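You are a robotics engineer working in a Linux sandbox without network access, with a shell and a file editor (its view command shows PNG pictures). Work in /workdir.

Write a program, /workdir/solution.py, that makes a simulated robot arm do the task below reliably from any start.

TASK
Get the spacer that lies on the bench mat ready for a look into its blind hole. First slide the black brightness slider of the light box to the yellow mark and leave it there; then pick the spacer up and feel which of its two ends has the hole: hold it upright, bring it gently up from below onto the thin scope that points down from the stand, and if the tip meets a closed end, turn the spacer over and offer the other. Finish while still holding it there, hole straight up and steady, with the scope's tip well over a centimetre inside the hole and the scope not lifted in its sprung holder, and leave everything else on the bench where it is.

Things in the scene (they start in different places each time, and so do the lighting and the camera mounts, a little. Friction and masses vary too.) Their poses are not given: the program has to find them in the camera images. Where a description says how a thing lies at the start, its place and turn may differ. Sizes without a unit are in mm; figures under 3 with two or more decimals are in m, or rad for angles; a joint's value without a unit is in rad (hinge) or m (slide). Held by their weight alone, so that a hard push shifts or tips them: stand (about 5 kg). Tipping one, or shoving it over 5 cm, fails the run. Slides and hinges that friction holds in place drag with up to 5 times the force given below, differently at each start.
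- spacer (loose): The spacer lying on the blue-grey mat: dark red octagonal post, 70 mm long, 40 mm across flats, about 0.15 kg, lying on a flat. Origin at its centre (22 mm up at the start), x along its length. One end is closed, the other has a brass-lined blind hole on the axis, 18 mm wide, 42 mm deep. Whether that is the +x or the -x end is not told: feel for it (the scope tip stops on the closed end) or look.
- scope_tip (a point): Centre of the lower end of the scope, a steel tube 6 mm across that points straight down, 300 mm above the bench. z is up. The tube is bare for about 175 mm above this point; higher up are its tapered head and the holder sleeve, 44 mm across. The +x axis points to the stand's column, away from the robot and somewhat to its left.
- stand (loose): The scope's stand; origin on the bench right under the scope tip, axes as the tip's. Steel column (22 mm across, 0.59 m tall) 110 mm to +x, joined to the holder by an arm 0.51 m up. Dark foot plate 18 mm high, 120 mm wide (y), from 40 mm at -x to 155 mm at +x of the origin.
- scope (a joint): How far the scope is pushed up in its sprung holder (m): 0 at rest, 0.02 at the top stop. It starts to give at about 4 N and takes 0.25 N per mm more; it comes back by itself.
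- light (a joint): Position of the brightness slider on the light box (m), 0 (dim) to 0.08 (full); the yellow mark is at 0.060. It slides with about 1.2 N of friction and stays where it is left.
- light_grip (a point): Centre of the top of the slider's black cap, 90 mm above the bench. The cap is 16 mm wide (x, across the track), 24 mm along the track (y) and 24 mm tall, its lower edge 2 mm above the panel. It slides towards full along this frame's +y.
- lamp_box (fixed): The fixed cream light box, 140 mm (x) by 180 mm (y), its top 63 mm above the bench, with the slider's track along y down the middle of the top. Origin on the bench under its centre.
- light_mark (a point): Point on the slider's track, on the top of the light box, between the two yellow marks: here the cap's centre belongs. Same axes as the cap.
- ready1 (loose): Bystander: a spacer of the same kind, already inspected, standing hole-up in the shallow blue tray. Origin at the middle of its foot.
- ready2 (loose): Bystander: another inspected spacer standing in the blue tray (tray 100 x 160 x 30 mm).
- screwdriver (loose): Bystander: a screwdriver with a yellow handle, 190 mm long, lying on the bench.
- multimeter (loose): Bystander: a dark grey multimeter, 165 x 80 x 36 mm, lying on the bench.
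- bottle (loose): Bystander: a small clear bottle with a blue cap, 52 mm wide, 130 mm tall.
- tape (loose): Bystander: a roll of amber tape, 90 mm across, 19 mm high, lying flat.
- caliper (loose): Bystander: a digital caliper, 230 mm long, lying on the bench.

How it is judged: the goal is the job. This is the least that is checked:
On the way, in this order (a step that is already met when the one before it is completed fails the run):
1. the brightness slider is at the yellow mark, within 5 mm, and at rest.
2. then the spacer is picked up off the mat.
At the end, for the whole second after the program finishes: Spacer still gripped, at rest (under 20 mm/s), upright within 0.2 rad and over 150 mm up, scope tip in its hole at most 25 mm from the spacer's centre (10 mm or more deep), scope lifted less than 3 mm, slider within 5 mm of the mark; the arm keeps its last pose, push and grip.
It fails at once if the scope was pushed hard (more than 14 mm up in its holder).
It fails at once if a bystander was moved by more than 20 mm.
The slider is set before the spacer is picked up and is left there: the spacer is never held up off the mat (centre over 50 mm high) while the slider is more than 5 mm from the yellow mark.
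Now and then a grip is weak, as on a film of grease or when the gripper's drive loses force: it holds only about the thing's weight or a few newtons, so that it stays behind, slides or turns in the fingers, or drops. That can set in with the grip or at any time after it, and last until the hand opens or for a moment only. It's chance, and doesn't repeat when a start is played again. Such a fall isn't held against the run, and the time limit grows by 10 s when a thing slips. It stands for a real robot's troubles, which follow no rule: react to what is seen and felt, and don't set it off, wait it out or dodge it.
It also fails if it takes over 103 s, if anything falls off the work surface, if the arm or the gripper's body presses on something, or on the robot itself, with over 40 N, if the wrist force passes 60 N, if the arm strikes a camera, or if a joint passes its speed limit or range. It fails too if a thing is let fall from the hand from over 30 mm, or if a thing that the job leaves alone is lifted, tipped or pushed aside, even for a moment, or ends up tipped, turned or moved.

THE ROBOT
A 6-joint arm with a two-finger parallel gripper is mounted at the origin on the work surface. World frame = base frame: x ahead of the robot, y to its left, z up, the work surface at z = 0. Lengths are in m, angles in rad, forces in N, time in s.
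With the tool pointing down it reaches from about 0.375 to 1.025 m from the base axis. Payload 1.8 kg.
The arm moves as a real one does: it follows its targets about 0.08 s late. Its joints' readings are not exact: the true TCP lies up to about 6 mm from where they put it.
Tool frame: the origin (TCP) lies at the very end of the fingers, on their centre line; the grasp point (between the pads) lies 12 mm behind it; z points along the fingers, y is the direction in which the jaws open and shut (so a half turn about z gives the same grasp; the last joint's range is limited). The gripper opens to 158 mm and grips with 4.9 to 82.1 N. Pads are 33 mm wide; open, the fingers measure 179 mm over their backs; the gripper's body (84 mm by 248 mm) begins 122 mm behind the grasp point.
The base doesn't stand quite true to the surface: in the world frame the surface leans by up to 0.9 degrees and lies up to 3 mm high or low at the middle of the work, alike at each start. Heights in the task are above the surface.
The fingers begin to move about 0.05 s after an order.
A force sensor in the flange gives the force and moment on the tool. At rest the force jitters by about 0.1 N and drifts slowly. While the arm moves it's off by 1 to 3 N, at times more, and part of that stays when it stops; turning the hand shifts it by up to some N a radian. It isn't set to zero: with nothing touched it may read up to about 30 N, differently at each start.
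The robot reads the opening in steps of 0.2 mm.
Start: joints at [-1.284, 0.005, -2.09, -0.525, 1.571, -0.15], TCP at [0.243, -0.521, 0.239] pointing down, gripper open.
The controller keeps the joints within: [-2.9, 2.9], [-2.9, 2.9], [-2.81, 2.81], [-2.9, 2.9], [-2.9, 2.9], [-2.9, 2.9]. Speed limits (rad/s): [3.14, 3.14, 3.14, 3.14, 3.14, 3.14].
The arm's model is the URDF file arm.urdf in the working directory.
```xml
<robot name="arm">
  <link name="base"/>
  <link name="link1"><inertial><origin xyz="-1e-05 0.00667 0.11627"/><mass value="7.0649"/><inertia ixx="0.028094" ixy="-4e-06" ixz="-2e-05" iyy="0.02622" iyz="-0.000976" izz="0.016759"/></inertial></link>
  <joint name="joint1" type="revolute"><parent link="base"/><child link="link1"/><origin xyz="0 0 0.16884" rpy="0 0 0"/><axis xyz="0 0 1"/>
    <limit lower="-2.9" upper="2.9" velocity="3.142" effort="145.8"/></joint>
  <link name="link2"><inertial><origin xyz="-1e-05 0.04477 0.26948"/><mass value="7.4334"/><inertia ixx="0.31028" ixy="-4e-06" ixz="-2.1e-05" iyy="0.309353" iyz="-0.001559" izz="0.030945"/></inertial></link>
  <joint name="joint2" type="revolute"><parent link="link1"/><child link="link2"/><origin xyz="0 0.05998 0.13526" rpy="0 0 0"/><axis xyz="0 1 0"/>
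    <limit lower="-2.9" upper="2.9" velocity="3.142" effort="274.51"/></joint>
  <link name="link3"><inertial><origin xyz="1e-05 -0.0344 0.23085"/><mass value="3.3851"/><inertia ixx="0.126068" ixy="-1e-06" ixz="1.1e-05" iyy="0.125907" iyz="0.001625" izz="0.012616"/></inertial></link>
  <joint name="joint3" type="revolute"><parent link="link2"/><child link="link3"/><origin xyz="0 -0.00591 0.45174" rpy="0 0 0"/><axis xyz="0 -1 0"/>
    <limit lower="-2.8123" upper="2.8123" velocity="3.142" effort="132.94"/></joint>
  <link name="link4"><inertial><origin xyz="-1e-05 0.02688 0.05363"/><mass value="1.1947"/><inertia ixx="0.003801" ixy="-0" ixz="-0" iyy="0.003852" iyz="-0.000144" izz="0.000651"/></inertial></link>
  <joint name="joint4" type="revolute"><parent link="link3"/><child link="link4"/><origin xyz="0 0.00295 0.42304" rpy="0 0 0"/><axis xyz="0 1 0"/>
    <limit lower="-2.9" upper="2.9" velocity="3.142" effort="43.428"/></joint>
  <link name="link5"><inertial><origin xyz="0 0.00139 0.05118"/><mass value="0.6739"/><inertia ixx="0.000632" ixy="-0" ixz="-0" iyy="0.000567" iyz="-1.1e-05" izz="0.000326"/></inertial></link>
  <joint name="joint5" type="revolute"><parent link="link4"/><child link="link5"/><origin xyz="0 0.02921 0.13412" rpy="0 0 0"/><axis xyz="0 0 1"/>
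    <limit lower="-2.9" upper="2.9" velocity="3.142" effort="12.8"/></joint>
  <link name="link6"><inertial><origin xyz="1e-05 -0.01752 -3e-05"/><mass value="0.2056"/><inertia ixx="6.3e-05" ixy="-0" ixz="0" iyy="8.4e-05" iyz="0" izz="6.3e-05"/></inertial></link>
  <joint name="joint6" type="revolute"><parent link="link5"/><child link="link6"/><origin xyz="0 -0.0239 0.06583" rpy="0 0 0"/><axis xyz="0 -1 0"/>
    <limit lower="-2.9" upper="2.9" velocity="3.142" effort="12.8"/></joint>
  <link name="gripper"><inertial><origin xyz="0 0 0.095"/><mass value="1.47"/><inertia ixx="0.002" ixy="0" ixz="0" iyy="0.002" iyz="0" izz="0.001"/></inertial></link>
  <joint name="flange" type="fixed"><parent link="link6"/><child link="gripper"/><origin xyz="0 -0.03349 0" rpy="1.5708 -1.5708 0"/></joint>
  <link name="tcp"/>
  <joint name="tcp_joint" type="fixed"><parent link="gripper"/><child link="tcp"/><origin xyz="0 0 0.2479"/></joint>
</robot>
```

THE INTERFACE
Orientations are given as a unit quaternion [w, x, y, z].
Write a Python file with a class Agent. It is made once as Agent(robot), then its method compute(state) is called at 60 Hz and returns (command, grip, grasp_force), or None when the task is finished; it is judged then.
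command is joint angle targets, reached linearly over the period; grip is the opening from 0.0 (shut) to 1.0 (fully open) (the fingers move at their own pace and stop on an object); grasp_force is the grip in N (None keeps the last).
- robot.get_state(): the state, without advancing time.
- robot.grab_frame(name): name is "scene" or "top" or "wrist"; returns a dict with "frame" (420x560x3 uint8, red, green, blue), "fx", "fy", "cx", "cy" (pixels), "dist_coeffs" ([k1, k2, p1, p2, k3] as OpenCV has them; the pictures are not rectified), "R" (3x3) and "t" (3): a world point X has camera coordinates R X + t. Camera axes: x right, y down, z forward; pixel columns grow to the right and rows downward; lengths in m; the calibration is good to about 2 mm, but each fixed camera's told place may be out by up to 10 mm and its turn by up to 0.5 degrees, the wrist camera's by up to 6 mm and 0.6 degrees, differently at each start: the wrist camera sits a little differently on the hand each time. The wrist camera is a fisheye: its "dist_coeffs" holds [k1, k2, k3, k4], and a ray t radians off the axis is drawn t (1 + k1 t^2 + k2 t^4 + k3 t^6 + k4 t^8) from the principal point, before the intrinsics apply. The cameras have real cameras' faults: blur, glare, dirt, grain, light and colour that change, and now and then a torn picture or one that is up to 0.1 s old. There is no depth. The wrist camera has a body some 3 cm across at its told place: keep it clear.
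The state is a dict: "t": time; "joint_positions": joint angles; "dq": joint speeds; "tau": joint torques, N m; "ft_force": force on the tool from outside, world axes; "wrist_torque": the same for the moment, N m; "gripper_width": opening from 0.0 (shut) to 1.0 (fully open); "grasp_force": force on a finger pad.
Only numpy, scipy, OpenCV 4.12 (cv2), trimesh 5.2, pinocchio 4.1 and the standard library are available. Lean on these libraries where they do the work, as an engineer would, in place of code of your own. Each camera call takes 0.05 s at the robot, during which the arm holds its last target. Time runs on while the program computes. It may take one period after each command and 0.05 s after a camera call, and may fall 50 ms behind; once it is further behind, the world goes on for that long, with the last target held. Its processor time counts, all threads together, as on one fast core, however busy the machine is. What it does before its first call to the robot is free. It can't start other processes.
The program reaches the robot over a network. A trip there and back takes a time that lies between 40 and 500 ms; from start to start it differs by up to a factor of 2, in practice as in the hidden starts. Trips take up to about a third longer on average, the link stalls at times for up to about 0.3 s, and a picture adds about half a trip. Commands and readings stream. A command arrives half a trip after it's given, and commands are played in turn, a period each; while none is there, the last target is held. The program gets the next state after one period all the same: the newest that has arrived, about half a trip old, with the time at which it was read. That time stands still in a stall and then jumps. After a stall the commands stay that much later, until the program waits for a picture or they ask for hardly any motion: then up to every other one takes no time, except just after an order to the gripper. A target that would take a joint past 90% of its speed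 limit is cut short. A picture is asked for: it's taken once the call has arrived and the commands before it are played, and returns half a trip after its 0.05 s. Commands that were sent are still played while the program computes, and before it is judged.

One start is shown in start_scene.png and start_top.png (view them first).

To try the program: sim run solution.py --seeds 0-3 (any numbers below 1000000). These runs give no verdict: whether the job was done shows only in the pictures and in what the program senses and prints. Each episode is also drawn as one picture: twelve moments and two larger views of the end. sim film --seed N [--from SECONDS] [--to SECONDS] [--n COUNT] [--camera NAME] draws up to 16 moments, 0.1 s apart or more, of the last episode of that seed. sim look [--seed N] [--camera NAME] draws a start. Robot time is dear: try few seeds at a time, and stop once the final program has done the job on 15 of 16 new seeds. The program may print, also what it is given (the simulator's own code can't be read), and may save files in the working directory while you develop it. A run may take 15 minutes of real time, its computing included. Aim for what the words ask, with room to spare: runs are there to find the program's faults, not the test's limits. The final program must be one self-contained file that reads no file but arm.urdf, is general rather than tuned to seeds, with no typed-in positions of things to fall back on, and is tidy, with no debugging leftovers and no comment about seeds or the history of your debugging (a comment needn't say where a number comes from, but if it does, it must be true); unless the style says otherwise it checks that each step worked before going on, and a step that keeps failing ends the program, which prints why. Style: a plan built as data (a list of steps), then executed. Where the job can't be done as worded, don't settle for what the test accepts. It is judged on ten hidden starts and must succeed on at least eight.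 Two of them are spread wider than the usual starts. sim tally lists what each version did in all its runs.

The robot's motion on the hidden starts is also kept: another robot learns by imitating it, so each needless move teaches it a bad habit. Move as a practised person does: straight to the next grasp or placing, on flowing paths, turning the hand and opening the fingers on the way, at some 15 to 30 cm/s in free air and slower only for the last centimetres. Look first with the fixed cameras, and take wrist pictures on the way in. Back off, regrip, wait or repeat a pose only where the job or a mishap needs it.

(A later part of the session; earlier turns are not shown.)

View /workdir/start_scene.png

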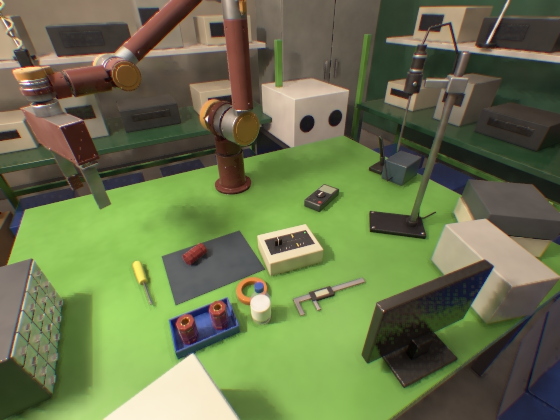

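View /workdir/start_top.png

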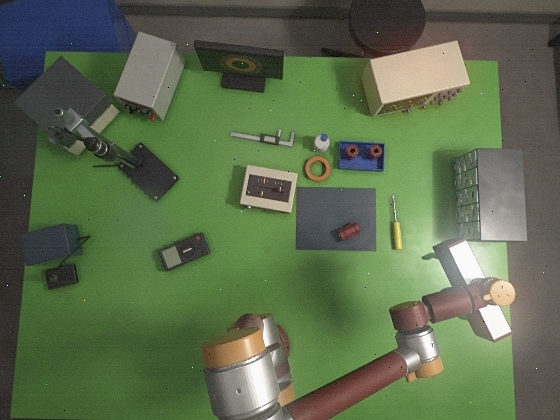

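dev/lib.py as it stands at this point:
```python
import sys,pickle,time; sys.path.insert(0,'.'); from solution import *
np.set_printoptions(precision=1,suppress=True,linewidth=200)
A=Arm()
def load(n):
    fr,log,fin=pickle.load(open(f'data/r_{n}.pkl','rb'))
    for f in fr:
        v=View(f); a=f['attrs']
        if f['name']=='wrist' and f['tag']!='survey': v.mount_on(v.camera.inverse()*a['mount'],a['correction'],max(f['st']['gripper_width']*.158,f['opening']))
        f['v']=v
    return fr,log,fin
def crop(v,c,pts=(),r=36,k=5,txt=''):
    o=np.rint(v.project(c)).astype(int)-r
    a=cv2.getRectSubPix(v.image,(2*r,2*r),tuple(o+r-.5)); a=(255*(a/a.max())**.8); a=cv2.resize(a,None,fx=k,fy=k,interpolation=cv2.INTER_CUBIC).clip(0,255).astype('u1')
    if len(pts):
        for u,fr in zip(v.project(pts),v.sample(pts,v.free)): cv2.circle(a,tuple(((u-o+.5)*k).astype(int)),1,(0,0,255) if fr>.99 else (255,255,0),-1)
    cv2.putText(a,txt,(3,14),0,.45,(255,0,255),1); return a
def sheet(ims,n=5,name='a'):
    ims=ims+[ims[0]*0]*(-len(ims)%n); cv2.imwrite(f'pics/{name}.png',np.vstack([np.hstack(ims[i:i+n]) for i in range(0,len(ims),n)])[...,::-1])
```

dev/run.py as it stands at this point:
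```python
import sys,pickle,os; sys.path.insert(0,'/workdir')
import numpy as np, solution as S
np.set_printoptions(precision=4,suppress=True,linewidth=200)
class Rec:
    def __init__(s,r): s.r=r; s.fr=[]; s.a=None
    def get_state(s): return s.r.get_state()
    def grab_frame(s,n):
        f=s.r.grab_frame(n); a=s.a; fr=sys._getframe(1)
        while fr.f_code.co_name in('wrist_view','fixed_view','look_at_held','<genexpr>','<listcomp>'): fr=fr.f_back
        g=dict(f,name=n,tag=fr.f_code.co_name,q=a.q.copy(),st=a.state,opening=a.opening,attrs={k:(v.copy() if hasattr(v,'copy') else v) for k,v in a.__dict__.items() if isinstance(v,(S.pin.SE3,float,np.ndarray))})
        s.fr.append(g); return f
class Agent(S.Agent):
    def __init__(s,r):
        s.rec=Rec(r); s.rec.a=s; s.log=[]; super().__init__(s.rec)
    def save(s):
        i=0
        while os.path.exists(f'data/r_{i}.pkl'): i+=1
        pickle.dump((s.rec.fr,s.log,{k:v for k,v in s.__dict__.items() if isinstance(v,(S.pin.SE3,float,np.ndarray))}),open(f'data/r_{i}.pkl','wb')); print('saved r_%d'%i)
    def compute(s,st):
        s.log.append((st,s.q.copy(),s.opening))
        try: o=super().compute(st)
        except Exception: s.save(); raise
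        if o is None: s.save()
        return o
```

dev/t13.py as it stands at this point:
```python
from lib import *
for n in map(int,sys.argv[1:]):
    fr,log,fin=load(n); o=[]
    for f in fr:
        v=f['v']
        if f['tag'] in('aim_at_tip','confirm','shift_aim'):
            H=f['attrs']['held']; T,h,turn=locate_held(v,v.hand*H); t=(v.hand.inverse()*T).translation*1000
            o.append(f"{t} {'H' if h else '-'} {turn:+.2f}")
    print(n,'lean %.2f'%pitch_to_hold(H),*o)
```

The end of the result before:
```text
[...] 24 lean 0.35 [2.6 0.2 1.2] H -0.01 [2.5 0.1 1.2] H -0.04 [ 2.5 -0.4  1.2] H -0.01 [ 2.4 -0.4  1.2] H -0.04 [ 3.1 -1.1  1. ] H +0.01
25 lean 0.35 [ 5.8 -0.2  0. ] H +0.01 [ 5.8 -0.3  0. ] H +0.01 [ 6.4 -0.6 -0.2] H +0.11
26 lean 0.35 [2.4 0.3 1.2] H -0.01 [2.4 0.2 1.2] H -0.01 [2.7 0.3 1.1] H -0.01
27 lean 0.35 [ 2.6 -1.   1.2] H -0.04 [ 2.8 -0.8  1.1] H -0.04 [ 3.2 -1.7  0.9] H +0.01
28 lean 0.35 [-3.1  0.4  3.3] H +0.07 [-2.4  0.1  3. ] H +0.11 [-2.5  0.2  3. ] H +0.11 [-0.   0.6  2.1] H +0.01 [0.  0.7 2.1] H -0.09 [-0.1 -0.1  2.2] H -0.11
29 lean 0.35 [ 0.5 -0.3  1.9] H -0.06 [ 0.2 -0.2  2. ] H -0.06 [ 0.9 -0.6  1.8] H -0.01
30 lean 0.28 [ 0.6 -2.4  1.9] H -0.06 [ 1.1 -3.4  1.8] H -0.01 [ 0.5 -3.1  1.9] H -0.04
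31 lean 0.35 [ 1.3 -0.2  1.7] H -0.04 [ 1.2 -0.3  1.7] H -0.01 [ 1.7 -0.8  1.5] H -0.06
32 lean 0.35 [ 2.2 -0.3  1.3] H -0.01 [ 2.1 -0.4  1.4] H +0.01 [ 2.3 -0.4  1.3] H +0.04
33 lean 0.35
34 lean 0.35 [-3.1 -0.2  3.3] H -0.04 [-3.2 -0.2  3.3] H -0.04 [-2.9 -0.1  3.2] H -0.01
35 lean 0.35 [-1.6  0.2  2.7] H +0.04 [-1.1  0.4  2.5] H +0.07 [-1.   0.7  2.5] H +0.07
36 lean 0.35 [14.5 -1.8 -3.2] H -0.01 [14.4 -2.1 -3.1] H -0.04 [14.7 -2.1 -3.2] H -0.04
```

```bash
cd /workdir && cat > dev/t27.py <<'E'
from lib import *
import old_solution as O
for n in (17,18,36):
    fr,log,fin=load(n)
    for f in fr[:2]: f['v'].hide_spheres(*A.spheres(f['q']))
    others=find_spacer(fr[0]['v'],fr[1]['v'])[1]; g=[f for f in fr if f['tag']=='find_again']
    for i in range(0,len(g),3):
        for f in g[i+1:i+3]: f['v'].hide_spheres(*A.spheres(f['q']))
        a=g[i]['attrs']; vs=[g[i+1]['v'],g[i+2]['v'],g[i]['v']]
        for F in (O.find_fallen,find_fallen):
            T=F(vs,others,a['stand'],a['box']); print(n,T.translation*1000,np.degrees(azimuth(T.rotation[:,0])).round(),end=' ; ')
        print()
E
python dev/t27.py; sim run solution.py --seeds 50-53 2>&1 | grep -v drawn
```

```text
17 [ 415. -205.   22.] -75.0 ; 17 [ 415. -205.   22.] -75.0 ; 
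18 [688. 247.  22.] -60.0 ; 18 [688. 247.  22.] -60.0 ; 
18 [437. 315.  22.] -30.0 ; 18 [437. 315.  22.] -30.0 ; 
36 [ 457. -266.   22.] 75.0 ; 36 [ 457. -266.   22.] 75.0 ; 
seed 50: ran (19.3 s, 0.54 s of it while the program computed)
  peaks (forces smoothed over 0.04 s; joint_speed as a share of its limit): {'wrist_N': 8.38, 'joint_speed': 0.44}
  printed:
    The slider is 1.2 mm from the mark.
    Done: the spacer is on the scope, hole up.
seed 51: ran (20.67 s, 0.55 s of it while the program computed)
  peaks (forces smoothed over 0.04 s; joint_speed as a share of its limit): {'wrist_N': 6.91, 'joint_speed': 0.29}
  printed:
    The slider is 2.2 mm from the mark.
    Done: the spacer is on the scope, hole up.
seed 52: ran (21.55 s, 0.57 s of it while the program computed)
  peaks (forces smoothed over 0.04 s; joint_speed as a share of its limit): {'wrist_N': 7.44, 'joint_speed': 0.7}
  printed:
    The slider is 0.9 mm from the mark.
    Done: the spacer is on the scope, hole up.
seed 53: ran (20.12 s, 0.55 s of it while the program computed)
  peaks (forces smoothed over 0.04 s; joint_speed as a share of its limit): {'wrist_N': 4.88, 'joint_speed': 0.69}
  printed:
    The slider is 0.8 mm from the mark.
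    Done: the spacer is on the scope, hole up.
4 run
```

```bash
cd /workdir && md5sum solution.py; sim run solution.py --seeds 54-57 2>&1 | grep -v drawn
```

```text
3167a37a80b4bcf3dd44b48b7901181e  solution.py
seed 54: ran (25.45 s, 0.54 s of it while the program computed)
  peaks (forces smoothed over 0.04 s; joint_speed as a share of its limit): {'wrist_N': 6.89, 'joint_speed': 0.67}
  printed:
    The slider is 0.2 mm from the mark.
    16.6 s, offer: the tip met the rim of the hole
    19.4 s, offer: the tip met the rim of the hole
    Done: the spacer is on the scope, hole up.
seed 55: ran (20.32 s, 0.55 s of it while the program computed)
  peaks (forces smoothed over 0.04 s; joint_speed as a share of its limit): {'wrist_N': 4.9, 'joint_speed': 0.63}
  printed:
    The slider is 0.8 mm from the mark.
    Done: the spacer is on the scope, hole up.
seed 56: ran (34.21 s, 0.53 s of it while the program computed)
  peaks (forces smoothed over 0.04 s; joint_speed as a share of its limit): {'wrist_N': 7.72, 'joint_speed': 0.51}
  printed:
    The slider is 0.3 mm from the mark.
    15.5 s, carry_to_scope: the grip has gone weak
    Done: the spacer is on the scope, hole up.
seed 57: ran (21.42 s, 0.53 s of it while the program computed)
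  peaks (forces smoothed over 0.04 s; joint_speed as a share of its limit): {'wrist_N': 7.15, 'joint_speed': 0.45}
  printed:
    The slider is 0.1 mm from the mark.
    Done: the spacer is on the scope, hole up.
4 run
```

```bash
cd /workdir && sim run dev/run.py --seeds 54 2>&1 | tail -9; cat dev/t18.py; python dev/t13.py 37; cat > dev/t28.py <<'E'
from lib import *
fr,log,fin=load(sys.argv[1]); ims=[]
print('final tip',fin['tip']*1000,'coarse',apply(fin['stand'],[0,0,.3])*1000)
for f in fr:
    if f['tag'] in('aim_at_tip','shift_aim','confirm'):
        print(f['tag'],f['attrs']['tip']*1000,f['v'].eye*1000)
        v=f['v']; tip=fin['tip']
        ims.append(crop(v,tip+.08*UP,tip+np.arange(0,.2,.03)[:,None]*UP,r=110,k=3,txt=f['tag']))
sheet(ims,3)
E
python dev/t28.py 37
```

View /workdir/pics/a.png

```text
  peaks (forces smoothed over 0.04 s; joint_speed as a share of its limit): {'wrist_N': 6.89, 'joint_speed': 0.67}
  printed:
    The slider is 0.2 mm from the mark.
    16.6 s, offer: the tip met the rim of the hole
    19.4 s, offer: the tip met the rim of the hole
    Done: the spacer is on the scope, hole up.
    saved r_37
seed 54 drawn, picture: /workdir/pics/film_69_54.png
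1 run
from lib import *
rng=np.random.default_rng(0)
for n in map(int,sys.argv[1:]):
    fr,log,fin=load(n); G=[f for f in fr if f['tag']=='aim_at_tip']
    if len(G)<2: continue
    V=[G[0]['v'],G[1]['v']]; g=apply(fin['stand'],[0,0,.3]); t0=time.time(); t2,c2=locate_scope(V,g,.045); dt=time.time()-t0
    E=[];E1=[]
    for a in np.arange(8)*np.pi/4:
        g2=t2+.025*heading(a); E.append(np.linalg.norm(locate_scope(V,g2,.045)[0]-t2)); l=np.cross(UP,heading(azimuth(t2-V[0].eye))); E1.append(abs((locate_scope(V[:1],g2,.045)[0]-t2)@l))
    l=-V[1].hand.rotation[:,1]; d=t2-fin['tip']
    print(n,'vs old fwd %.1f left %.1f'%(1000*d@np.cross(l,UP),1000*d@l),'clar %.2f'%c2,np.array(E)*1000,np.array(E1)*1000,round(dt,3))
37 lean 0.20 [ 0.2 -1.4  2. ] H +0.07 [ 0.2 -1.4  2. ] H +0.07 [ 0.3 -1.6  2. ] H +0.07 [ 0.4 -1.7  1.9] H +0.07 [ 0.4 -1.7  2. ] H +0.09
final tip [602.7 204.6 300. ] coarse [609.4 205.  300. ]
aim_at_tip [609.4 205.  300. ] [538.3  -8.3 346. ]
aim_at_tip [600.9 207.5 300. ] [630.5   6.3 356.5]
shift_aim [601.9 210.6 300. ] [633.1   9.1 366.7]
shift_aim [601.3 216.5 300. ] [634.6  15.5 366.6]
confirm [602.7 204.6 300. ] [631.3   3.  406.7]
```

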